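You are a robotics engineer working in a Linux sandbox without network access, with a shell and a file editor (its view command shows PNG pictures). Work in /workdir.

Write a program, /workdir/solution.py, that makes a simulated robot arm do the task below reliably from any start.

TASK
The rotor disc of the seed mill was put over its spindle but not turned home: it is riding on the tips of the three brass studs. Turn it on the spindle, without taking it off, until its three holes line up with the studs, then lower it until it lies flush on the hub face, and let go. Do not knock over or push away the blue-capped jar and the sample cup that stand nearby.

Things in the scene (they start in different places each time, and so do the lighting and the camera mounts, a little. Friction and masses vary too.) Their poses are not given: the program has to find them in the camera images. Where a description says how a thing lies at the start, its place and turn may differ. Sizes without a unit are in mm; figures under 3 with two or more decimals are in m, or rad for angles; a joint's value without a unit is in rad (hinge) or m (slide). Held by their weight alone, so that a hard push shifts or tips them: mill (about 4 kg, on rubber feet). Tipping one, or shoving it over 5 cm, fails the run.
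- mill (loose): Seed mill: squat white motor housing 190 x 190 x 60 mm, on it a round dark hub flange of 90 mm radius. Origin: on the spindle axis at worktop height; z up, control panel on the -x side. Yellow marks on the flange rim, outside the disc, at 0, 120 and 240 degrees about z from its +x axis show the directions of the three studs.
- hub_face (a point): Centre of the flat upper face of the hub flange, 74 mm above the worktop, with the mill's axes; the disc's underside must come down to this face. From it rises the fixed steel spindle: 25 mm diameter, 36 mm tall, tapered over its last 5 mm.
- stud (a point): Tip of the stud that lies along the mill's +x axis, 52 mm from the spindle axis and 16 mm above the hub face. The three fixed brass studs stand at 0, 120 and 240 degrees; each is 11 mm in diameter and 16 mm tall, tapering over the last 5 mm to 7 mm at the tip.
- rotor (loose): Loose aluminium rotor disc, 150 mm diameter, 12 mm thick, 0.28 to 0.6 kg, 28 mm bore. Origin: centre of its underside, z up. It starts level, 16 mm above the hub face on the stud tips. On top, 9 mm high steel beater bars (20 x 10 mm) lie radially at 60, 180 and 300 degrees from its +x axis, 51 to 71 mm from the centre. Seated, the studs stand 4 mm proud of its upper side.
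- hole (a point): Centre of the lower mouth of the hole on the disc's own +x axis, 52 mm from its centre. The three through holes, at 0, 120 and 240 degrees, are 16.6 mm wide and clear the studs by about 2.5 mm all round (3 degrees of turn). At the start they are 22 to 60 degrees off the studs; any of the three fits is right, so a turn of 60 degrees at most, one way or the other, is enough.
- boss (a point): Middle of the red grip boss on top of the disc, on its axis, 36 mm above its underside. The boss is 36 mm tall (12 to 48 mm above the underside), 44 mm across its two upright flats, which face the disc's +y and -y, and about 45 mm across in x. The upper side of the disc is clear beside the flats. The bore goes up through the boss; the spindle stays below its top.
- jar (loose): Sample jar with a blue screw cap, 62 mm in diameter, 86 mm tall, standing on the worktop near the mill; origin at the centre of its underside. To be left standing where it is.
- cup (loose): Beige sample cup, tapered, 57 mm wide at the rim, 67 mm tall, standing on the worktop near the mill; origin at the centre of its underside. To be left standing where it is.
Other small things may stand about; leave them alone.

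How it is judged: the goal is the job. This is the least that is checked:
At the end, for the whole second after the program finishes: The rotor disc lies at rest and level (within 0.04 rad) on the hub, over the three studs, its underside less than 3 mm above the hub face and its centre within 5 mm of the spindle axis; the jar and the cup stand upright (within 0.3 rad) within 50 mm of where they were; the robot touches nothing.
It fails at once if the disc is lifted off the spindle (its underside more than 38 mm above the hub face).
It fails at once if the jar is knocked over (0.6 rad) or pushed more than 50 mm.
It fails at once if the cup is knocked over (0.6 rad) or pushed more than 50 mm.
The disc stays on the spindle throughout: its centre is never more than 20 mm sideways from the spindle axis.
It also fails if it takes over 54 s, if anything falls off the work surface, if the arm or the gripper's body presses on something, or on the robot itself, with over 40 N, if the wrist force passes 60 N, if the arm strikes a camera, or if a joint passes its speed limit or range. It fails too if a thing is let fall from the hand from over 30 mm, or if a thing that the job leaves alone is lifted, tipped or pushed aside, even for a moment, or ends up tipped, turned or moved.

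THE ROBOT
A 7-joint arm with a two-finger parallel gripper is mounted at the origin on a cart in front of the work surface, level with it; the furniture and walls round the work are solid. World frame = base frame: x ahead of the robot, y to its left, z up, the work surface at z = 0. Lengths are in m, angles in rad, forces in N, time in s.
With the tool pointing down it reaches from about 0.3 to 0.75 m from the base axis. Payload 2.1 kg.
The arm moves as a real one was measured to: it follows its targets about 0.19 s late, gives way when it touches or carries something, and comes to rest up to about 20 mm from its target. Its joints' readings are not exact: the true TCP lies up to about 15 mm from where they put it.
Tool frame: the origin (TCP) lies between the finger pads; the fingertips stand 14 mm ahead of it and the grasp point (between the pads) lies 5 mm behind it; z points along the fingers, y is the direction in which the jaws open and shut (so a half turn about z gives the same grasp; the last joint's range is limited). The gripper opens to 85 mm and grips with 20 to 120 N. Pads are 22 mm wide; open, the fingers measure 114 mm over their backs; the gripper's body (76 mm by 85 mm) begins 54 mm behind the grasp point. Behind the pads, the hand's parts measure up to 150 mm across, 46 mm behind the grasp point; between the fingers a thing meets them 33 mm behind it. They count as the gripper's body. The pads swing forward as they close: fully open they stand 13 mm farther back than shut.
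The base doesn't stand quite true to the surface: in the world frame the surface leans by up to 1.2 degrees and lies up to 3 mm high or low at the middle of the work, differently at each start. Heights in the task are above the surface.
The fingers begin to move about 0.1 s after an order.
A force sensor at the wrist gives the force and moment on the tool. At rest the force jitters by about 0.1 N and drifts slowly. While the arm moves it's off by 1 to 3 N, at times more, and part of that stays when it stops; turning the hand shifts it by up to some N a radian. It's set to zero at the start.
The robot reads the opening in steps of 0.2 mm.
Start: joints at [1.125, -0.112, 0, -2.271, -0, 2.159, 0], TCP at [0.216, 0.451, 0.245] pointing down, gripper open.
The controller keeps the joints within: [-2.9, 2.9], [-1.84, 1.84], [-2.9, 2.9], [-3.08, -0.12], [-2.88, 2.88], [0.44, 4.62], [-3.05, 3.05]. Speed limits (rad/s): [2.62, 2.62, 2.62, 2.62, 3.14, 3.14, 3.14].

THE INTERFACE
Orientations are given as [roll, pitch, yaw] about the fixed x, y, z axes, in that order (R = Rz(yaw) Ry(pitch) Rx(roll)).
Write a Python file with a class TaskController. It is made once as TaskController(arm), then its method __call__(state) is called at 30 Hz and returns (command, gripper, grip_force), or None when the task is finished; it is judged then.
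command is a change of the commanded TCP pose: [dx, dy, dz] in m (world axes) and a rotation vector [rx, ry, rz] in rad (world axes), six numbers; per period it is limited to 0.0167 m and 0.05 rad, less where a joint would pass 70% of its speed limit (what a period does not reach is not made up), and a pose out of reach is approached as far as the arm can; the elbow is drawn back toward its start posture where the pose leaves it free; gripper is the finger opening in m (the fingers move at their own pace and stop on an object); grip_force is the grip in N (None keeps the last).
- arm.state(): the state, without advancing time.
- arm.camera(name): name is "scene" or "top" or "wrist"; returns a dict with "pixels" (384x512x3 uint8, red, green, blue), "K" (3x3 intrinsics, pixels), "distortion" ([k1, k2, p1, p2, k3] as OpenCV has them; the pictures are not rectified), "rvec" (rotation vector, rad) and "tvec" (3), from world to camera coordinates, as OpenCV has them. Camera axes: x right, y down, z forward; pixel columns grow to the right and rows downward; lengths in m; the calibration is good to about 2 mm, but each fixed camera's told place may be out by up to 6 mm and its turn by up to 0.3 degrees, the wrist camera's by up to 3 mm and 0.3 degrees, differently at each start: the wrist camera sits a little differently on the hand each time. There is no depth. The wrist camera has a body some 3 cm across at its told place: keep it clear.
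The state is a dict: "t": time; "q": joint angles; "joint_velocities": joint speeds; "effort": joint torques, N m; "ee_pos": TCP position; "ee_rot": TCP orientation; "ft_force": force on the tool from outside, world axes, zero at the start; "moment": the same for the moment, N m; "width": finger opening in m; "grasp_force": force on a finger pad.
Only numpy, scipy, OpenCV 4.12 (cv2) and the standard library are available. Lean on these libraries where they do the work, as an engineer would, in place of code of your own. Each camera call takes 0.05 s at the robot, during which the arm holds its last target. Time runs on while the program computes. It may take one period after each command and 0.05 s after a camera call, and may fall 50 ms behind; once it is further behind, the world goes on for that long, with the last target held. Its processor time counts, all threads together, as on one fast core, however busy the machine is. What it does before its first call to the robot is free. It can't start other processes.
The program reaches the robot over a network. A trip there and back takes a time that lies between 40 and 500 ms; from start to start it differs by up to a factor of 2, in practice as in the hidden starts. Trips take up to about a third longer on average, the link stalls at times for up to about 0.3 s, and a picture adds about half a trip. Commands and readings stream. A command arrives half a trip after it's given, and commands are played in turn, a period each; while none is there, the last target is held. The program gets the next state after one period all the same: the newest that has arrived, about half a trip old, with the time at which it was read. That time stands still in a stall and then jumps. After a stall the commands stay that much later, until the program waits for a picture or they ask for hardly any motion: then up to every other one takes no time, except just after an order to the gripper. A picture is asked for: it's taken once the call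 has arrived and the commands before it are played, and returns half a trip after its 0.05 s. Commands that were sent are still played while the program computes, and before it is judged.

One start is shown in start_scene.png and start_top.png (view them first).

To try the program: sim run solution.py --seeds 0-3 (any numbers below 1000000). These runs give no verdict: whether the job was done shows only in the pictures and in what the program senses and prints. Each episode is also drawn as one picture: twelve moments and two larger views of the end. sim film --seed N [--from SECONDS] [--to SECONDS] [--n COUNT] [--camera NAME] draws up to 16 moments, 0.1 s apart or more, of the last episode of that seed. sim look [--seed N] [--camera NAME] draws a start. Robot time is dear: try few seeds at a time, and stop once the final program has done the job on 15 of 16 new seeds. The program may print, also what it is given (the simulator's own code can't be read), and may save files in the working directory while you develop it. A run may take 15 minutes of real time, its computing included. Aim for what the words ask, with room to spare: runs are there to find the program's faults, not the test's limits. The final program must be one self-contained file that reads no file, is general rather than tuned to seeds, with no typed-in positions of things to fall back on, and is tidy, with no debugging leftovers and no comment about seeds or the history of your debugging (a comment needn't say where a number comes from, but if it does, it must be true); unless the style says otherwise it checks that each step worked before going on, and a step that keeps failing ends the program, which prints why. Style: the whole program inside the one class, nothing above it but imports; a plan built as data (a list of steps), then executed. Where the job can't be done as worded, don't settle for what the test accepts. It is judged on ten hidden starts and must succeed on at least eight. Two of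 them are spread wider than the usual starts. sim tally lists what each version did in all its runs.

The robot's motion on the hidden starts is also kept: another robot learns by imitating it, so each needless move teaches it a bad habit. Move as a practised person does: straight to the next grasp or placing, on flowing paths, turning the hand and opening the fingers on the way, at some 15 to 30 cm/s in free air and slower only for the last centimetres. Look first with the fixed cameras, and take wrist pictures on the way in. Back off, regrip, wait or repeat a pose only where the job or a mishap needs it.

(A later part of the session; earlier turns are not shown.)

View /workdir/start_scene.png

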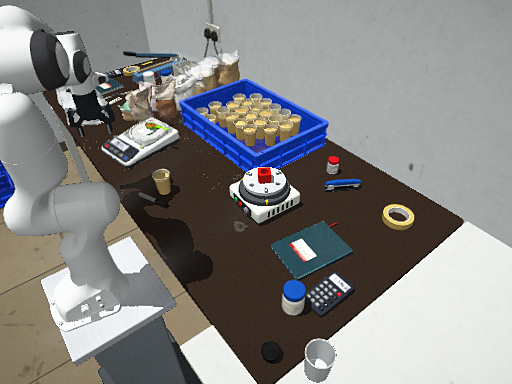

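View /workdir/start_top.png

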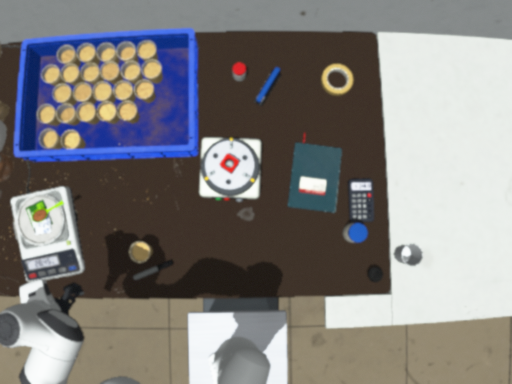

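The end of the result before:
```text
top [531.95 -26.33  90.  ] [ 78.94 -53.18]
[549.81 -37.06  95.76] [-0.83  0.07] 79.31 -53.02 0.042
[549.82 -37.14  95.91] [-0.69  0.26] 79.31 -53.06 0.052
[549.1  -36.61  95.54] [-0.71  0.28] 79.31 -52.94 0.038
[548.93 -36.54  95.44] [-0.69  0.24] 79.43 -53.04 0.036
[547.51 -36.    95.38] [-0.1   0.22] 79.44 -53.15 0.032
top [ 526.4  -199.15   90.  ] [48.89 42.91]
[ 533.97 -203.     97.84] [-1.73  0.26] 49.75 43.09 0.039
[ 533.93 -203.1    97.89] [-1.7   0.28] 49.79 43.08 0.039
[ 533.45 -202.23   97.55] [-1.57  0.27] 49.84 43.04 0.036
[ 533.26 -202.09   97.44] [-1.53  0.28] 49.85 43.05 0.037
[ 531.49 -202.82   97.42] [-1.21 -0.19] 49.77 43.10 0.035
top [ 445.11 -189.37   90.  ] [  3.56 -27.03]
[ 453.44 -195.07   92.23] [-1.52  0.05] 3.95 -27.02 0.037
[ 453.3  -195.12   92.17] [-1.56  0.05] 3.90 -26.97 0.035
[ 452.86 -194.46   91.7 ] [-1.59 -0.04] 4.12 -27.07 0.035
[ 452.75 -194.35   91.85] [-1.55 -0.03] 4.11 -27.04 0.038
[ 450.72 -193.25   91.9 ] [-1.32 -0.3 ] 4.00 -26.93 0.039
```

```bash
cd /workdir; cat > dev/go.sh <<'E'
cd /workdir; cat solution.py dev/wrap.py > dev/logged.py; sim run dev/logged.py --seeds $1
E
cat > dev/tr.py <<'E'
import pickle,glob,numpy as np,sys
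from scipy.spatial.transform import Rotation as R
np.set_printoptions(precision=1,suppress=True,linewidth=200)
f=sys.argv[1] if len(sys.argv)>1 else sorted(glob.glob('data/r_*'))[-1]
d=pickle.load(open(f,'rb'))
for i,(n,st,p,r) in enumerate(d['log']):
    if n not in('approach',) and i%2==0:
        e=(R.from_euler('xyz',st['ee_rot'])*R.from_rotvec(r).inv()).as_rotvec()
        print(n,'%.2f'%st['t'],'cmd',p*1e3,'pos',st['ee_pos']*1e3,'drot',np.degrees(e),'F',st['ft_force'],'M',st['moment']*10,'w %.1f g %.0f'%(st['width']*1e3,st['grasp_force']))
E
bash dev/go.sh 0; python3 dev/tr.py
```

```text
seed 0: ran (16.93 s)
  peaks (forces smoothed over 0.04 s; joint_speed as a share of its limit): {'wrist_N': 6.41, 'joint_speed': 0.76}
  printed:
    survey   0.00-0.00 disc [ 526.4 -199.2   90. ] rpy [   0.     0.  -131.1] turn 42.91 gap 90.0
    sight    3.29-3.63 disc [ 533.6 -201.2   97.2] rpy [   0.6    1.1 -130.9] turn 43.30 gap 16.0
    descend failed: the hand stays 152 mm off the boss
    sight failed: the wrist camera does not show the disc clearly
    sight    9.97-10.32 disc [ 531.5 -201.1   94.1] rpy [   0.2    1.4 -131.2] turn 43.11 gap 13.0
    descend failed: the hand stays 333 mm off the boss
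    Giving up at step 'descend'.
    /workdir/data/r_1799215306693.pkl
seed 0 drawn, picture: /workdir/pics/film_6_0.png
1 run
sight 3.29 cmd [ 526.4 -199.2  225. ] pos [ 476.7 -129.3  255.1] drot [-12.9  -1.7 -22.2] F [-0.3 -1.8 -1.1] M [ 1.4 -1.  -0.2] w 85.1 g 0
descend 3.67 cmd [ 526.4 -199.2  223.9] pos [ 492.  -127.9  288.3] drot [-14.1  -4.  -16. ] F [-1.3  0.7  2.4] M [ 3.  -0.4 -0.2] w 85.1 g 0
descend 3.73 cmd [ 529.6 -205.9  220.6] pos [ 492.3 -126.6  274.8] drot [-11.6  -3.  -17.8] F [-0.2 -0.5  0.6] M [ 2.2 -0.8  0. ] w 85.1 g 0
descend 3.80 cmd [ 533.  -212.7  215.3] pos [ 492.  -126.6  260.7] drot [ -8.9  -1.8 -19.8] F [ 0.2 -2.3 -0. ] M [ 0.3 -0.8 -0.1] w 85.1 g 0
descend 3.87 cmd [ 536.6 -219.7  208.1] pos [ 491.9 -125.8  249.1] drot [ -6.4  -0.8 -21.8] F [ 0.4 -1.8 -1.2] M [-0.7 -0.9 -0. ] w 85.1 g 0
descend 3.93 cmd [ 540.4 -226.9  199.1] pos [ 491.8 -124.   240.7] drot [ -4.6   0.1 -23.7] F [-1.  -1.  -1.7] M [-0.5 -0.9 -0.1] w 85.1 g 0
descend 4.00 cmd [ 544.6 -234.3  188.6] pos [ 491.3 -122.9  235.5] drot [ -3.5   0.8 -25.4] F [-0.9 -1.5 -1.2] M [-1.5 -1.2  0.1] w 85.1 g 0
descend 4.07 cmd [ 549.1 -242.   177. ] pos [ 490.4 -120.3  233.2] drot [ -2.8   1.5 -26.8] F [-0.7 -1.9  0.4] M [-1.5 -0.8  0.1] w 85.1 g 0
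descend 4.13 cmd [ 553.8 -250.2  164.4] pos [ 490.3 -115.8  231.8] drot [ -2.1   2.  -28. ] F [-0.2 -2.8  0.4] M [-1.2 -1.4 -0.1] w 85.1 g 0
descend 4.20 cmd [ 558.6 -258.8  151.3] pos [ 490.  -110.6  230.3] drot [ -1.8   2.4 -28.9] F [ 0.2 -1.7  0.7] M [-1.3 -1.3 -0. ] w 85.1 g 0
descend 4.27 cmd [ 563.3 -267.9  138.1] pos [ 488.7 -105.2  228. ] drot [ -1.9   2.8 -29.7] F [-0.1 -1.7  0.9] M [-1.2 -1.5 -0.2] w 85.1 g 0
descend 4.33 cmd [ 568.1 -277.5  125. ] pos [486.7 -99.4 223.7] drot [ -2.1   3.3 -30.3] F [-1.3 -1.5  0.5] M [-1.7 -0.7  0. ] w 85.1 g 0
descend 4.40 cmd [ 572.7 -287.5  112.4] pos [485.2 -92.3 217.7] drot [ -2.3   3.7 -30.8] F [-1.4 -0.8  0.7] M [-1.2 -0.8 -0. ] w 85.1 g 0
descend 4.47 cmd [ 577.1 -298.2  100.8] pos [484.7 -84.6 209.7] drot [ -2.4   4.  -31.2] F [-0.6 -0.  -0.1] M [-0.9 -1.1 -0. ] w 85.1 g 0
descend 4.53 cmd [ 581.5 -309.6   90.3] pos [484.7 -77.5 200. ] drot [ -2.7   4.2 -31.7] F [ 0.   0.2 -0.1] M [-0.6 -1.3 -0.1] w 85.1 g 0
descend 4.60 cmd [ 585.9 -321.6   81.3] pos [484.8 -71.2 189.2] drot [ -2.9   4.2 -32.2] F [ 0.1 -0.2  0.2] M [-0.6 -1.3 -0.2] w 85.1 g 0
descend 4.67 cmd [ 590.4 -334.1   74.1] pos [484.7 -65.9 178. ] drot [ -3.3   4.2 -32.9] F [-0.3 -1.4 -0.6] M [-0.4 -1.3 -0. ] w 85.1 g 0
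descend 4.73 cmd [ 594.9 -347.1   68.8] pos [484.4 -61.6 166.8] drot [ -3.6   4.2 -33.5] F [ 0.1 -1.   0.4] M [-0.4 -1.3 -0.1] w 85.1 g 0
descend 4.79 cmd [ 599.5 -360.4   65.5] pos [484.  -58.6 157.6] drot [ -4.    4.2 -34.3] F [-0.7 -0.7 -0.6] M [-0.3 -1.1 -0.1] w 85.1 g 0
descend 4.87 cmd [ 604.1 -373.9   64.4] pos [483.4 -55.8 146.9] drot [ -4.4   4.  -35.1] F [-0.2 -1.  -0.2] M [-0.3 -1.1 -0.1] w 85.1 g 0
descend 4.93 cmd [ 608.7 -387.6   64.4] pos [482.9 -54.  138.7] drot [ -4.7   3.8 -35.9] F [ 0.   0.  -0.3] M [-0.4 -1.   0. ] w 85.1 g 0
descend 5.00 cmd [ 613.4 -401.5   64.4] pos [482.4 -52.9 132.1] drot [ -5.1   3.7 -36.8] F [-0.1 -1.  -0.5] M [-0.1 -1.  -0. ] w 85.1 g 0
descend 5.07 cmd [ 618.1 -415.4   64.8] pos [482.1 -52.2 127.3] drot [ -5.4   3.5 -37.7] F [-0.4 -1.2 -1.3] M [-0.2 -0.9 -0.1] w 85.1 g 0
descend 5.13 cmd [ 622.9 -429.3   65.4] pos [481.8 -52.  124.4] drot [ -5.7   3.3 -38.6] F [-1.1 -1.  -1.2] M [-0.2 -0.9 -0.1] w 85.1 g 0
descend 5.20 cmd [ 627.7 -443.3   66.2] pos [481.7 -52.2 123.6] drot [ -6.    3.1 -39.5] F [-0.8 -1.1 -0.7] M [-0.2 -0.7 -0.1] w 85.1 g 0
descend 5.27 cmd [ 632.4 -457.2   67. ] pos [481.7 -52.3 123.9] drot [ -6.3   2.9 -40.5] F [-0.4 -1.1  0. ] M [-0.3 -0.8 -0.1] w 85.1 g 0
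descend 5.33 cmd [ 637.2 -471.1   67.8] pos [481.8 -52.5 124.2] drot [ -6.6   2.8 -41.4] F [-0.6 -0.8 -0.3] M [-0.3 -0.7 -0.1] w 85.1 g 0
descend 5.40 cmd [ 641.9 -485.    68.4] pos [482.2 -52.7 125.1] drot [ -6.9   2.7 -42.4] F [-0.8 -0.5 -0.7] M [-0.3 -0.6 -0.1] w 85.1 g 0
descend 5.47 cmd [ 646.6 -498.9   69. ] pos [482.9 -53.  126.7] drot [ -7.    2.5 -43.4] F [-0.8 -0.8 -0.2] M [-0.  -0.6 -0.2] w 85.1 g 0
descend 5.53 cmd [ 651.2 -512.7   69.4] pos [483.8 -53.6 129. ] drot [ -7.2   2.2 -44.4] F [-0.3 -1.  -0. ] M [-0.4 -0.6 -0.1] w 85.1 g 0
descend 5.60 cmd [ 655.7 -526.4   69.5] pos [484.8 -54.2 131.6] drot [ -7.2   1.9 -45.5] F [-0.7 -0.7  0.1] M [-0.1 -0.4 -0.1] w 85.1 g 0
descend 5.66 cmd [ 660.1 -540.1   69.3] pos [485.7 -54.8 134.1] drot [ -7.4   1.6 -46.5] F [-0.2 -0.8  0.1] M [-0.3 -0.6  0.1] w 85.1 g 0
descend 5.73 cmd [ 664.5 -553.8   68.9] pos [486.8 -55.7 137.1] drot [ -7.4   1.1 -47.6] F [ 0.  -1.1  0.7] M [-0.2 -0.6 -0.1] w 85.1 g 0
descend 5.79 cmd [ 668.7 -567.3   68.3] pos [487.2 -56.7 139.2] drot [ -7.7   0.8 -48.7] F [-0.3 -1.2  0.2] M [-0.1 -0.4 -0.1] w 85.1 g 0
descend 5.87 cmd [ 673.  -580.7   67.5] pos [487.5 -58.2 141.7] drot [ -8.    0.5 -49.9] F [-0.2 -1.2  0.1] M [-0.2 -0.5 -0. ] w 85.1 g 0
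descend 5.93 cmd [ 677.2 -594.    66.4] pos [487.5 -59.5 143.8] drot [ -8.4   0.2 -50.9] F [-0.  -0.8  0.2] M [-0.2 -0.4 -0.1] w 85.1 g 0
descend 6.00 cmd [ 681.4 -607.1   65.2] pos [487.3 -60.5 145.6] drot [ -8.8  -0.1 -52. ] F [ 0.  -0.5  0.2] M [-0.1 -0.3 -0.1] w 85.1 g 0
descend 6.07 cmd [ 685.7 -620.2   63.9] pos [487.1 -61.3 147.2] drot [ -9.3  -0.4 -53. ] F [-0.4 -0.5  0.2] M [-0.1 -0.4 -0.1] w 85.1 g 0
descend 6.13 cmd [ 690.  -633.3   62.4] pos [486.7 -61.9 148.6] drot [ -9.9  -0.7 -54. ] F [-0.8 -1.  -0.2] M [-0.1 -0.4 -0.1] w 85.1 g 0
descend 6.20 cmd [ 694.3 -646.3   60.7] pos [486.3 -62.2 149.8] drot [-10.4  -0.9 -54.9] F [-0.4 -0.9  0.1] M [ 0.1 -0.4  0.1] w 85.1 g 0
descend 6.27 cmd [ 698.7 -659.3   59. ] pos [485.9 -62.5 150.7] drot [-11.   -1.1 -55.8] F [-0.8 -1.1 -0.2] M [ 0.  -0.3 -0.3] w 85.1 g 0
descend 6.33 cmd [ 703.1 -672.2   57.2] pos [485.4 -62.6 151.5] drot [-11.6  -1.3 -56.7] F [-0.6 -0.9  0.2] M [ 0.1 -0.3 -0.1] w 85.1 g 0
descend 6.40 cmd [ 707.6 -685.2   55.4] pos [484.7 -62.6 152. ] drot [-12.2  -1.4 -57.6] F [-0.5 -0.9 -0.2] M [ 0.2 -0.5 -0.1] w 85.1 g 0
descend 6.47 cmd [ 712.1 -698.2   53.5] pos [484.  -62.5 152.5] drot [-12.8  -1.4 -58.5] F [-0.8 -0.9  0.1] M [ 0.2 -0.2 -0.1] w 85.1 g 0
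descend 6.53 cmd [ 716.7 -711.1   51.6] pos [483.4 -62.4 152.8] drot [-13.4  -1.4 -59.4] F [-0.7 -1.2  0.1] M [ 0.1 -0.6 -0.2] w 85.1 g 0
descend 6.60 cmd [ 721.4 -724.1   49.7] pos [482.8 -62.3 153.1] drot [-14.   -1.3 -60.2] F [-0.6 -1.  -0. ] M [ 0.3 -0.4 -0.1] w 85.1 g 0
descend 6.67 cmd [ 726.1 -737.1   47.7] pos [482.2 -62.2 153.3] drot [-14.5  -1.2 -61.1] F [-0.2 -0.8 -0.1] M [ 0.4 -0.7 -0. ] w 85.1 g 0
descend 6.73 cmd [ 730.9 -750.1   45.7] pos [481.7 -62.1 153.4] drot [-15.1  -1.  -62. ] F [-0.4 -0.9  0. ] M [ 0.3 -0.7  0. ] w 85.1 g 0
descend 6.80 cmd [ 735.7 -763.1   43.7] pos [481.2 -62.  153.6] drot [-15.6  -0.9 -62.9] F [-0.7 -0.8 -0.1] M [ 0.3 -0.7  0. ] w 85.1 g 0
descend 6.87 cmd [ 740.5 -776.2   41.7] pos [480.8 -61.9 153.7] drot [-16.1  -0.7 -63.8] F [-0.5 -0.6  0.1] M [ 0.4 -0.7 -0.1] w 85.1 g 0
descend 6.93 cmd [ 745.4 -789.2   39.7] pos [480.4 -61.8 153.8] drot [-16.6  -0.4 -64.7] F [-0.4 -0.7  0.2] M [ 0.2 -0.7 -0.2] w 85.1 g 0
descend 7.00 cmd [ 750.3 -802.2   37.7] pos [480.  -61.7 153.9] drot [-17.1  -0.2 -65.5] F [-0.5 -0.7 -0. ] M [ 0.3 -0.8 -0.1] w 85.1 g 0
descend 7.07 cmd [ 755.3 -815.3   35.6] pos [479.7 -61.6 154. ] drot [-17.6   0.  -66.4] F [-0.6 -0.9  0. ] M [ 0.2 -0.7  0. ] w 85.1 g 0
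descend 7.13 cmd [ 760.3 -828.3   33.6] pos [479.4 -61.6 154.2] drot [-18.    0.3 -67.3] F [-0.7 -0.7  0.2] M [ 0.2 -0.7 -0. ] w 85.1 g 0
descend 7.20 cmd [ 765.3 -841.4   31.5] pos [479.1 -61.5 154.3] drot [-18.4   0.5 -68.3] F [-0.4 -0.6 -0.1] M [ 0.3 -0.8 -0.1] w 85.1 g 0
descend 7.27 cmd [ 770.3 -854.5   29.4] pos [478.9 -61.5 154.5] drot [-18.8   0.8 -69.2] F [-0.5 -0.6 -0.2] M [ 0.2 -1.1  0. ] w 85.1 g 0
descend 7.33 cmd [ 775.3 -867.5   27.3] pos [478.7 -61.4 154.7] drot [-19.2   1.1 -70.1] F [-0.3 -1.  -0.2] M [ 0.2 -1.1 -0.1] w 85.1 g 0
descend 7.40 cmd [ 780.4 -880.6   25.2] pos [478.5 -61.4 155. ] drot [-19.6   1.3 -71. ] F [-0.3 -0.9  0.1] M [ 0.  -1.  -0.1] w 85.1 g 0
descend 7.47 cmd [ 785.5 -893.7   23.1] pos [478.4 -61.4 155.2] drot [-19.9   1.6 -71.9] F [-0.3 -1.  -0.2] M [ 0.  -1.2 -0.2] w 85.1 g 0
descend 7.53 cmd [ 790.6 -906.7   20.9] pos [478.2 -61.4 155.4] drot [-20.3   1.9 -72.9] F [-0.1 -0.7 -0.1] M [ 0.1 -1.1 -0. ] w 85.1 g 0
descend 7.60 cmd [ 795.7 -919.8   18.7] pos [478.1 -61.4 155.7] drot [-20.6   2.1 -73.8] F [-0.2 -0.8 -0.2] M [ 0.  -1.3 -0.2] w 85.1 g 0
descend 7.67 cmd [ 800.8 -932.9   16.5] pos [478.  -61.4 155.9] drot [-20.9   2.4 -74.8] F [-0.3 -0.7 -0.4] M [ 0.  -1.3 -0.1] w 85.1 g 0
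descend 7.73 cmd [ 805.9 -946.    14.3] pos [478.  -61.4 156.2] drot [-21.2   2.6 -75.7] F [-0.2 -0.5 -0.1] M [-0.  -1.2 -0.1] w 85.1 g 0
descend 7.80 cmd [ 811.1 -959.    12. ] pos [477.9 -61.4 156.4] drot [-21.5   2.9 -76.7] F [-0.1 -0.5 -0.2] M [-0.  -1.2 -0. ] w 85.1 g 0
withdraw 7.87 cmd [ 813.6 -965.6   10.9] pos [477.9 -61.4 156.7] drot [-21.6   3.  -77.1] F [-0.2 -0.8  0. ] M [-0.  -1.2 -0.1] w 85.1 g 0
withdraw 7.93 cmd [ 813.6 -965.6   11.4] pos [477.8 -61.4 156.9] drot [-21.6   3.1 -77.1] F [-0.1 -0.6 -0.1] M [-0.  -1.2 -0.1] w 85.1 g 0
withdraw 8.00 cmd [ 813.6 -965.6   13. ] pos [477.8 -61.4 157.2] drot [-21.6   3.2 -77.2] F [-0.4 -0.8 -0.1] M [ 0.  -1.1 -0.1] w 85.1 g 0
withdraw 8.07 cmd [ 813.6 -965.6   16.4] pos [477.8 -61.4 157.4] drot [-21.5   3.2 -77.2] F [-0.4 -0.7  0. ] M [-0.  -1.1 -0.1] w 85.1 g 0
withdraw 8.13 cmd [ 813.6 -965.6   21.7] pos [477.7 -61.4 157.5] drot [-21.5   3.3 -77.2] F [-0.2 -0.9 -0.1] M [-0.3 -1.4 -0. ] w 85.1 g 0
withdraw 8.19 cmd [ 813.6 -965.6   28.6] pos [477.3 -61.  157.5] drot [-21.5   3.4 -77.1] F [-0.4 -0.7 -0. ] M [-0.2 -1.  -0.1] w 85.1 g 0
withdraw 8.26 cmd [ 813.6 -965.6   36.6] pos [476.9 -60.7 157.5] drot [-21.5   3.6 -77. ] F [-0.2 -1.  -0. ] M [-0.3 -1.1 -0.1] w 85.1 g 0
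withdraw 8.33 cmd [ 813.6 -965.6   44.8] pos [476.6 -60.4 158. ] drot [-21.4   3.7 -77. ] F [-0.4 -1.4 -0. ] M [-0.3 -1.2 -0.1] w 85.1 g 0
withdraw 8.40 cmd [ 813.6 -965.6   52.3] pos [476.5 -60.1 159.5] drot [-21.2   3.8 -77. ] F [-0.6 -1.  -0.3] M [-0.2 -1.1 -0. ] w 85.1 g 0
withdraw 8.47 cmd [ 813.6 -965.6   58.4] pos [476.6 -59.5 162.6] drot [-20.9   4.  -77. ] F [-0.8 -1.  -0.7] M [-0.2 -1.3 -0. ] w 85.1 g 0
withdraw 8.53 cmd [ 813.6 -965.6   62.8] pos [476.7 -58.9 167.4] drot [-20.5   4.1 -76.9] F [-0.4 -0.3 -1. ] M [-0.2 -1.3 -0. ] w 85.1 g 0
withdraw 8.60 cmd [ 813.6 -965.6   65.3] pos [476.7 -58.6 173.8] drot [-20.1   4.2 -76.8] F [-0.2 -1.5 -0.8] M [-0.6 -1.1 -0.1] w 85.1 g 0
withdraw 8.66 cmd [ 813.6 -965.6   66.3] pos [476.7 -58.5 180.2] drot [-19.9   4.3 -76.8] F [-0.5 -2.1 -1. ] M [-0.5 -1.1 -0.1] w 85.1 g 0
withdraw 8.73 cmd [ 813.6 -965.6   66.4] pos [476.7 -58.6 188.9] drot [-19.6   4.3 -76.6] F [ 0.2 -0.8  0.4] M [-0.6 -1.1 -0. ] w 85.1 g 0
withdraw 9.11 cmd [ 813.6 -965.6   66.4] pos [478.5 -59.1 211.9] drot [-19.9   3.8 -76.3] F [-0.7 -1.  -0.2] M [-0.5 -0.9 -0.1] w 85.1 g 0
withdraw 9.18 cmd [ 813.6 -965.6   66.8] pos [478.6 -59.1 212. ] drot [-20.    3.8 -76.3] F [-0.6 -0.9  0. ] M [-0.4 -1.  -0.1] w 85.1 g 0
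withdraw 9.24 cmd [ 813.6 -965.6   67.7] pos [478.7 -59.2 212. ] drot [-20.    3.8 -76.3] F [-0.6 -0.9 -0.1] M [-0.3 -1.1 -0.1] w 85.1 g 0
withdraw 9.31 cmd [ 813.6 -965.6   69.3] pos [478.7 -59.2 212. ] drot [-20.    3.8 -76.3] F [-0.5 -1.1  0. ] M [-0.6 -1.  -0.1] w 85.1 g 0
withdraw 9.38 cmd [ 813.6 -965.6   71.6] pos [478.7 -59.3 211.9] drot [-20.1   3.8 -76.3] F [-0.4 -0.8  0. ] M [-0.3 -1.1 -0.1] w 85.1 g 0
withdraw 9.44 cmd [ 813.6 -965.6   74.4] pos [478.7 -59.4 211.9] drot [-20.1   3.8 -76.3] F [-0.6 -0.8  0.1] M [-0.5 -1.1 -0. ] w 85.1 g 0
withdraw 9.51 cmd [ 813.6 -965.6   77.4] pos [478.7 -59.4 211.9] drot [-20.1   3.8 -76.3] F [-0.5 -0.8 -0.2] M [-0.5 -1.  -0.1] w 85.1 g 0
withdraw 9.57 cmd [ 813.6 -965.6   80.3] pos [478.6 -59.3 212. ] drot [-20.    3.9 -76.3] F [-0.5 -0.9 -0.2] M [-0.4 -1.1 -0.2] w 85.1 g 0
withdraw 9.64 cmd [ 813.6 -965.6   82.8] pos [478.5 -59.2 212.3] drot [-20.    4.  -76.2] F [-0.1 -1.3 -0.2] M [-0.5 -1.1 -0.2] w 85.1 g 0
withdraw 9.71 cmd [ 813.6 -965.6   84.8] pos [478.3 -59.1 213.3] drot [-20.    4.  -76.2] F [-0.6 -1.1 -0.6] M [-0.5 -1.  -0.1] w 85.1 g 0
withdraw 9.78 cmd [ 813.6 -965.6   86. ] pos [478.2 -59.1 215.1] drot [-19.9   4.1 -76.2] F [-0.5 -1.  -0.3] M [-0.6 -1.  -0.1] w 85.1 g 0
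withdraw 9.84 cmd [ 813.6 -965.6   86.7] pos [478.2 -59.1 217.6] drot [-19.9   4.1 -76.1] F [-0.4 -0.8  0.1] M [-0.5 -1.1 -0.1] w 85.1 g 0
withdraw 9.91 cmd [ 813.6 -965.6   86.8] pos [478.2 -59.1 220.6] drot [-19.8   4.1 -76.1] F [-0.7 -0.7 -0.2] M [-0.6 -1.  -0. ] w 85.1 g 0
sight 9.97 cmd [ 813.6 -965.6   86.8] pos [478.2 -59.2 223.5] drot [-19.8   4.1 -76.1] F [-1.2 -0.8 -0.1] M [-0.7 -1.1 -0.2] w 85.1 g 0
descend 10.36 cmd [ 813.6 -965.4   86.1] pos [478.9 -59.6 231.1] drot [-20.    3.8 -76.1] F [-0.4 -1.2 -0. ] M [-0.5 -1.2 -0.1] w 85.1 g 0
descend 10.43 cmd [ 812.7 -963.1   84.1] pos [478.9 -59.6 231.1] drot [-20.    3.8 -75.9] F [-0.3 -1.   0. ] M [-0.4 -1.1 -0.1] w 85.1 g 0
descend 10.49 cmd [ 809.1 -953.5   80.7] pos [478.9 -59.6 231.1] drot [-19.8   3.8 -75. ] F [-0.5 -1.  -0.1] M [-0.4 -1.  -0.1] w 85.1 g 0
descend 10.56 cmd [ 800.1 -928.9   76.1] pos [478.9 -59.6 231. ] drot [-19.2   3.8 -72.9] F [-0.5 -0.9 -0. ] M [-0.5 -1.1 -0.2] w 85.1 g 0
descend 10.62 cmd [ 782.5 -881.6   70.4] pos [478.9 -59.7 231. ] drot [-18.1   3.6 -68.7] F [-0.5 -0.9  0. ] M [-0.3 -1.2 -0.2] w 85.1 g 0
descend 10.69 cmd [ 754.6 -806.2   63.8] pos [478.9 -59.6 231.1] drot [-16.3   3.4 -62.1] F [-0.4 -1.   0.1] M [-0.5 -1.2 -0. ] w 85.1 g 0
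descend 10.76 cmd [ 716.4 -702.9   56.4] pos [478.8 -59.  231. ] drot [-13.9   3.2 -53.2] F [-0.7 -2.   0.4] M [-1.3 -1.2  0.1] w 85.1 g 0
descend 10.82 cmd [ 670.9 -580.    48.4] pos [477.3 -55.3 230.7] drot [-11.    3.1 -43.1] F [ 0.2 -4.3  0.3] M [-2.7 -2.   0.1] w 85.1 g 0
descend 10.89 cmd [ 623.7 -452.4   40.1] pos [472.5 -44.6 229.2] drot [ -8.    3.3 -33.4] F [ 1.2 -5.   0.4] M [-3.3 -2.1  0.2] w 85.1 g 0
descend 10.96 cmd [ 581.5 -338.6   31.7] pos [464.4 -25.4 226.4] drot [ -5.5   3.6 -26.1] F [ 1.3 -3.5 -0.3] M [-2.7 -1.7  0.1] w 85.1 g 0
descend 11.03 cmd [ 583.1 -342.6   23.4] pos [454.8   0.1 223. ] drot [ -6.2   4.5 -29.6] F [ 0.3 -3.6  0.9] M [-1.6 -1.7  0.1] w 85.1 g 0
descend 11.09 cmd [ 599.5 -386.5   15.4] pos [444.5  29.2 219.6] drot [ -8.1   5.6 -36.8] F [-0.  -3.2 -0.4] M [-0.7 -1.6 -0. ] w 85.1 g 0
descend 11.16 cmd [ 629.6 -467.8    8. ] pos [433.8  59.4 216.5] drot [-11.2   6.7 -47.5] F [-1.8  0.4 -0.9] M [ 0.1 -1.7 -0.1] w 85.1 g 0
descend 11.22 cmd [ 662.9 -557.5    1.4] pos [422.8  89.4 213.7] drot [-14.6   7.8 -59.3] F [-0.6  0.2  0.1] M [ 0.4 -1.9 -0.2] w 85.1 g 0
descend 11.29 cmd [ 696.1 -647.1   -4.3] pos [412.3 117.5 210.7] drot [-18.    8.6 -71.5] F [-2.3  1.2  0.8] M [ 2.7 -0.6 -0.6] w 85.1 g 0
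descend 11.36 cmd [ 728.3 -734.3   -8.9] pos [406.3 136.2 206.4] drot [-21.2   8.4 -81.5] F [-2.1  4.5  0.4] M [ 5.7 -0.7 -0.8] w 85.1 g 0
descend 11.43 cmd [ 758.6 -816.3  -12.3] pos [406.3 137.7 202.1] drot [-24.4   7.6 -88.6] F [-3.   4.1 -2.1] M [ 5.9  0.5 -0.9] w 85.1 g 0
descend 11.49 cmd [ 786.8 -893.1  -14.3] pos [414.2 123.8 199.4] drot [-26.8   6.8 -94. ] F [-2.5  5.  -2.7] M [ 5.2 -0.3 -0.7] w 85.1 g 0
descend 11.56 cmd [ 813.  -965.5  -15. ] pos [426.5  98.1 198.1] drot [-28.5   6.3 -98.2] F [-1.8  2.2  0.1] M [ 3.7 -1.5 -0.5] w 85.1 g 0
descend 11.62 cmd [  837.5 -1033.6   -15. ] pos [439.5  64.8 197.3] drot [ -29.8    6.5 -102.1] F [-0.5 -0.3  0.8] M [ 2.1 -2.2 -0.2] w 85.1 g 0
descend 11.69 cmd [  860.6 -1097.4   -15. ] pos [450.4  28.7 196.6] drot [ -30.5    7.  -105.3] F [-0.1 -2.6  1.6] M [ 0.6 -2.2 -0.1] w 85.1 g 0
descend 11.76 cmd [  882.4 -1156.7   -15. ] pos [459.   -6.7 195.8] drot [ -31.     7.7 -107.6] F [ 0.5 -2.5  1.4] M [ 0.4 -1.8 -0.2] w 85.1 g 0
descend 11.82 cmd [  903.4 -1212.3   -15. ] pos [465.6 -39.1 195.7] drot [ -31.3    7.8 -108.7] F [-0.5 -6.4 -0.5] M [-4.4 -3.3  0.4] w 85.1 g 0
descend 11.89 cmd [  925.2 -1268.9   -15. ] pos [466.6 -56.4 198.6] drot [ -31.3    8.6 -109.8] F [ 0.8 -7.7 -1.8] M [-4.9 -2.   0.5] w 85.1 g 0
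descend 11.95 cmd [  949.6 -1331.6   -15. ] pos [464.9 -58.2 203.6] drot [ -31.5    9.4 -112.2] F [ 1.5 -6.1 -1.2] M [-4.5 -1.9  0.2] w 85.1 g 0
descend 12.02 cmd [  977.8 -1404.5   -15. ] pos [460.8 -48.8 211.7] drot [ -32.    10.1 -115. ] F [-0.1 -4.9 -1.6] M [-3.2 -1.6  0.1] w 85.1 g 0
descend 12.09 cmd [ 1010.  -1488.    -19.4] pos [453.4 -29.8 223.5] drot [ -33.2   10.5 -117.9] F [ 0.7 -1.6 -1.4] M [-1.5 -1.6  0.1] w 85.1 g 0
descend 12.16 cmd [ 1010.  -1488.    -19.4] pos [445.8 -11.7 236.1] drot [ -33.     9.9 -114.7] F [-0.1 -0.3 -1.7] M [-0.4 -1.4 -0.2] w 85.1 g 0
descend 12.22 cmd [ 1010.  -1488.    -19.4] pos [437.5   4.3 250.5] drot [ -33.     8.9 -111.5] F [ 0.2 -0.4  0.2] M [-0.  -1.8 -0.1] w 85.1 g 0
descend 12.29 cmd [ 1010.  -1488.    -19.4] pos [427.9  17.1 266.7] drot [ -33.1    7.9 -108.5] F [ 0.   0.8 -1.4] M [ 0.3 -1.8 -0.1] w 85.1 g 0
descend 12.36 cmd [ 1010.  -1488.    -19.4] pos [417.3  26.3 285. ] drot [ -33.1    6.9 -105.5] F [ 0.7  1.5 -1.6] M [ 0.2 -1.4 -0.2] w 85.1 g 0
descend 12.43 cmd [ 1010.  -1488.    -19.4] pos [407.6  32.1 304. ] drot [ -33.     6.1 -103. ] F [-2.2  0.9  1.9] M [ 0.  -0.1 -0.1] w 85.1 g 0
descend 12.49 cmd [ 1010.  -1488.    -19.4] pos [402.2  35.3 318. ] drot [ -32.5    5.5 -101.4] F [-2.2  1.   2.4] M [ 0.  -0.1 -0.2] w 85.1 g 0
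descend 12.56 cmd [ 1010.  -1488.    -19.4] pos [400.   36.3 324.8] drot [ -32.3    5.3 -100.7] F [-1.2  0.2  1.7] M [-0.2 -0.4 -0.1] w 85.1 g 0
descend 12.62 cmd [ 1010.  -1488.    -19.4] pos [399.5  36.  326.5] drot [ -32.4    5.4 -100.5] F [-0.8 -0.6  1.1] M [-0.4 -0.9 -0.2] w 85.1 g 0
descend 12.68 cmd [ 1010.  -1488.    -19.4] pos [399.7  34.8 326.4] drot [ -32.6    5.7 -100.5] F [-0.5 -1.4 -0.1] M [-1.  -1.3 -0.2] w 85.1 g 0
descend 12.76 cmd [ 1010.  -1488.    -19.4] pos [400.1  33.7 326.2] drot [ -32.8    6.  -100.5] F [-0.2 -0.9  0.2] M [-0.8 -1.4 -0.1] w 85.1 g 0
descend 12.82 cmd [ 1010.  -1488.    -19.4] pos [400.4  33.2 325.9] drot [ -32.8    6.3 -100.5] F [ 0.  -0.9 -0.1] M [-0.8 -1.6  0. ] w 85.1 g 0
descend 12.89 cmd [ 1010.  -1488.    -19.4] pos [400.5  32.8 325.8] drot [ -32.9    6.4 -100.5] F [-0.2 -1.1  0. ] M [-1.  -1.5  0. ] w 85.1 g 0
descend 12.96 cmd [ 1010.  -1488.    -19.4] pos [400.6  32.7 325.9] drot [ -32.9    6.4 -100.5] F [-0.1 -1.1  0.2] M [-1.1 -1.5 -0.1] w 85.1 g 0
descend 13.03 cmd [ 1010.  -1488.    -19.4] pos [400.6  32.7 325.9] drot [ -32.9    6.4 -100.5] F [-0.2 -1.2  0. ] M [-0.8 -1.6 -0. ] w 85.1 g 0
descend 13.09 cmd [ 1010.  -1488.    -19.4] pos [400.5  32.7 325.9] drot [ -32.9    6.4 -100.5] F [-0.2 -1.  -0. ] M [-0.7 -1.6 -0.1] w 85.1 g 0
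descend 13.16 cmd [ 1010.  -1488.    -19.4] pos [400.5  32.7 325.9] drot [ -32.9    6.4 -100.5] F [-0.2 -1.1  0.1] M [-1.  -1.5  0.1] w 85.1 g 0
descend 13.22 cmd [ 1010.  -1488.    -19.4] pos [400.5  32.8 325.9] drot [ -32.9    6.5 -100.5] F [-0.2 -1.   0.1] M [-0.7 -1.6 -0. ] w 85.1 g 0
descend 13.29 cmd [ 1010.  -1488.    -19.4] pos [400.5  32.8 325.9] drot [ -32.9    6.5 -100.5] F [-0.2 -1.   0.1] M [-0.7 -1.5 -0.2] w 85.1 g 0
descend 13.36 cmd [ 1010.  -1488.    -19.4] pos [400.5  32.8 325.9] drot [ -32.9    6.5 -100.5] F [-0.2 -1.   0.1] M [-0.9 -1.4 -0.1] w 85.1 g 0
descend 13.43 cmd [ 1010.  -1488.    -19.4] pos [400.5  32.8 325.9] drot [ -32.9    6.5 -100.5] F [-0.2 -1.   0.1] M [-0.9 -1.5 -0.1] w 85.1 g 0
descend 13.49 cmd [ 1010.  -1488.    -19.4] pos [400.5  32.8 325.9] drot [ -32.9    6.5 -100.5] F [-0.3 -1.   0.1] M [-0.7 -1.5 -0.2] w 85.1 g 0
descend 13.56 cmd [ 1010.  -1488.    -19.4] pos [400.5  32.8 325.9] drot [ -32.9    6.5 -100.5] F [-0.3 -1.1  0.1] M [-0.9 -1.5 -0. ] w 85.1 g 0
descend 13.62 cmd [ 1010.  -1488.    -19.4] pos [400.5  32.8 325.9] drot [ -32.9    6.5 -100.5] F [-0.3 -1.1  0. ] M [-0.9 -1.6 -0. ] w 85.1 g 0
descend 13.69 cmd [ 1010.  -1488.    -19.4] pos [400.5  32.8 325.9] drot [ -32.9    6.5 -100.5] F [-0.1 -0.9  0.2] M [-0.8 -1.5 -0.1] w 85.1 g 0
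descend 13.76 cmd [ 1010.  -1488.    -19.4] pos [400.5  32.8 325.9] drot [ -32.9    6.5 -100.5] F [-0.3 -1.   0.1] M [-0.8 -1.5 -0.2] w 85.1 g 0
descend 13.82 cmd [ 1010.  -1488.    -19.4] pos [400.5  32.8 325.9] drot [ -32.9    6.5 -100.5] F [-0.2 -1.   0.1] M [-0.9 -1.4 -0.2] w 85.1 g 0
descend 13.89 cmd [ 1010.  -1488.    -19.4] pos [400.5  32.8 325.9] drot [ -32.9    6.5 -100.5] F [-0.2 -1.  -0. ] M [-0.9 -1.6 -0.1] w 85.1 g 0
descend 13.96 cmd [ 1010.  -1488.    -19.4] pos [400.5  32.8 325.9] drot [ -32.9    6.5 -100.5] F [-0.4 -1.   0.2] M [-0.8 -1.4 -0.2] w 85.1 g 0
descend 14.02 cmd [ 1010.  -1488.    -19.4] pos [400.5  32.8 325.9] drot [ -32.9    6.5 -100.5] F [-0.2 -1.   0.2] M [-0.9 -1.5 -0.1] w 85.1 g 0
descend 14.09 cmd [ 1010.  -1488.    -19.4] pos [400.5  32.8 325.9] drot [ -32.9    6.5 -100.5] F [-0.2 -1.1  0. ] M [-0.7 -1.5 -0. ] w 85.1 g 0
descend 14.16 cmd [ 1010.  -1488.    -19.4] pos [400.5  32.8 325.9] drot [ -32.9    6.5 -100.5] F [-0.2 -1.1  0.1] M [-0.8 -1.4  0. ] w 85.1 g 0
descend 14.22 cmd [ 1010.  -1488.    -19.4] pos [400.5  32.8 325.9] drot [ -32.9    6.5 -100.5] F [-0.2 -0.9  0.1] M [-0.9 -1.4 -0.1] w 85.1 g 0
descend 14.29 cmd [ 1010.  -1488.    -19.4] pos [400.5  32.8 325.9] drot [ -32.9    6.5 -100.5] F [-0.2 -0.9  0. ] M [-0.8 -1.4 -0.2] w 85.1 g 0
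descend 14.36 cmd [ 1010.  -1488.    -19.4] pos [400.5  32.8 325.9] drot [ -32.9    6.5 -100.5] F [-0.3 -1.1  0. ] M [-0.9 -1.4 -0.2] w 85.1 g 0
descend 14.43 cmd [ 1010.  -1488.    -19.4] pos [400.5  32.8 325.9] drot [ -32.9    6.5 -100.5] F [-0.2 -1.   0. ] M [-0.9 -1.5 -0. ] w 85.1 g 0
descend 14.49 cmd [ 1010.  -1488.    -19.4] pos [400.5  32.8 325.9] drot [ -32.9    6.5 -100.5] F [-0.2 -1.   0.1] M [-0.8 -1.4 -0.1] w 85.1 g 0
withdraw 14.56 cmd [ 1010.  -1488.    -19.4] pos [400.5  32.8 325.9] drot [ -32.9    6.5 -100.5] F [-0.2 -1.1  0.2] M [-1.  -1.5  0. ] w 85.1 g 0
withdraw 14.62 cmd [ 1010.  -1488.    -19.4] pos [400.5  32.8 325.9] drot [ -32.9    6.5 -100.5] F [-0.2 -1.1  0. ] M [-0.8 -1.4 -0.1] w 85.1 g 0
withdraw 14.69 cmd [ 1010.  -1488.    -19.4] pos [400.5  32.8 325.9] drot [ -32.9    6.5 -100.5] F [-0.3 -1.   0.1] M [-0.8 -1.4 -0.1] w 85.1 g 0
withdraw 14.76 cmd [ 1010.  -1488.    -19.4] pos [400.5  32.8 325.9] drot [ -32.9    6.5 -100.5] F [-0.2 -1.1  0. ] M [-0.8 -1.5 -0.2] w 85.1 g 0
withdraw 14.82 cmd [ 1010.  -1488.    -19.4] pos [400.5  32.8 325.9] drot [ -32.9    6.5 -100.5] F [-0.2 -1.   0.1] M [-0.9 -1.5 -0.1] w 85.1 g 0
withdraw 14.89 cmd [ 1010.  -1488.    -19.4] pos [400.5  32.8 325.9] drot [ -32.9    6.5 -100.5] F [-0.3 -1.   0.2] M [-0.9 -1.4 -0.1] w 85.1 g 0
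withdraw 14.96 cmd [ 1010.  -1488.    -19.4] pos [400.5  32.8 325.9] drot [ -32.9    6.5 -100.5] F [-0.3 -0.9  0.1] M [-0.7 -1.5 -0. ] w 85.1 g 0
withdraw 15.03 cmd [ 1010.  -1488.    -19.4] pos [400.5  32.8 325.9] drot [ -32.9    6.5 -100.5] F [-0.3 -1.1  0.1] M [-0.9 -1.5 -0.1] w 85.1 g 0
withdraw 15.09 cmd [ 1010.  -1488.    -19.4] pos [400.5  32.8 325.9] drot [ -32.9    6.5 -100.5] F [-0.3 -1.   0.1] M [-1.1 -1.5 -0.1] w 85.1 g 0
withdraw 15.16 cmd [ 1010.  -1488.    -19.4] pos [400.5  32.8 325.9] drot [ -32.9    6.5 -100.5] F [-0.3 -1.   0. ] M [-0.9 -1.4  0. ] w 85.1 g 0
withdraw 15.22 cmd [ 1010.  -1488.    -19.4] pos [400.5  32.8 325.9] drot [ -32.9    6.5 -100.5] F [-0.3 -1.   0.2] M [-0.8 -1.4 -0.1] w 85.1 g 0
withdraw 15.29 cmd [ 1010.  -1488.    -19.4] pos [400.5  32.8 325.9] drot [ -32.9    6.5 -100.5] F [-0.3 -0.9  0.1] M [-0.9 -1.5 -0.1] w 85.1 g 0
withdraw 15.36 cmd [ 1010.  -1488.    -19.4] pos [400.5  32.8 325.9] drot [ -32.9    6.5 -100.5] F [-0.2 -1.1  0.1] M [-0.9 -1.4 -0.1] w 85.1 g 0
withdraw 15.42 cmd [ 1010.  -1488.    -19.4] pos [400.5  32.8 325.9] drot [ -32.9    6.5 -100.5] F [-0.5 -1.1  0.1] M [-0.9 -1.4 -0.3] w 85.1 g 0
```

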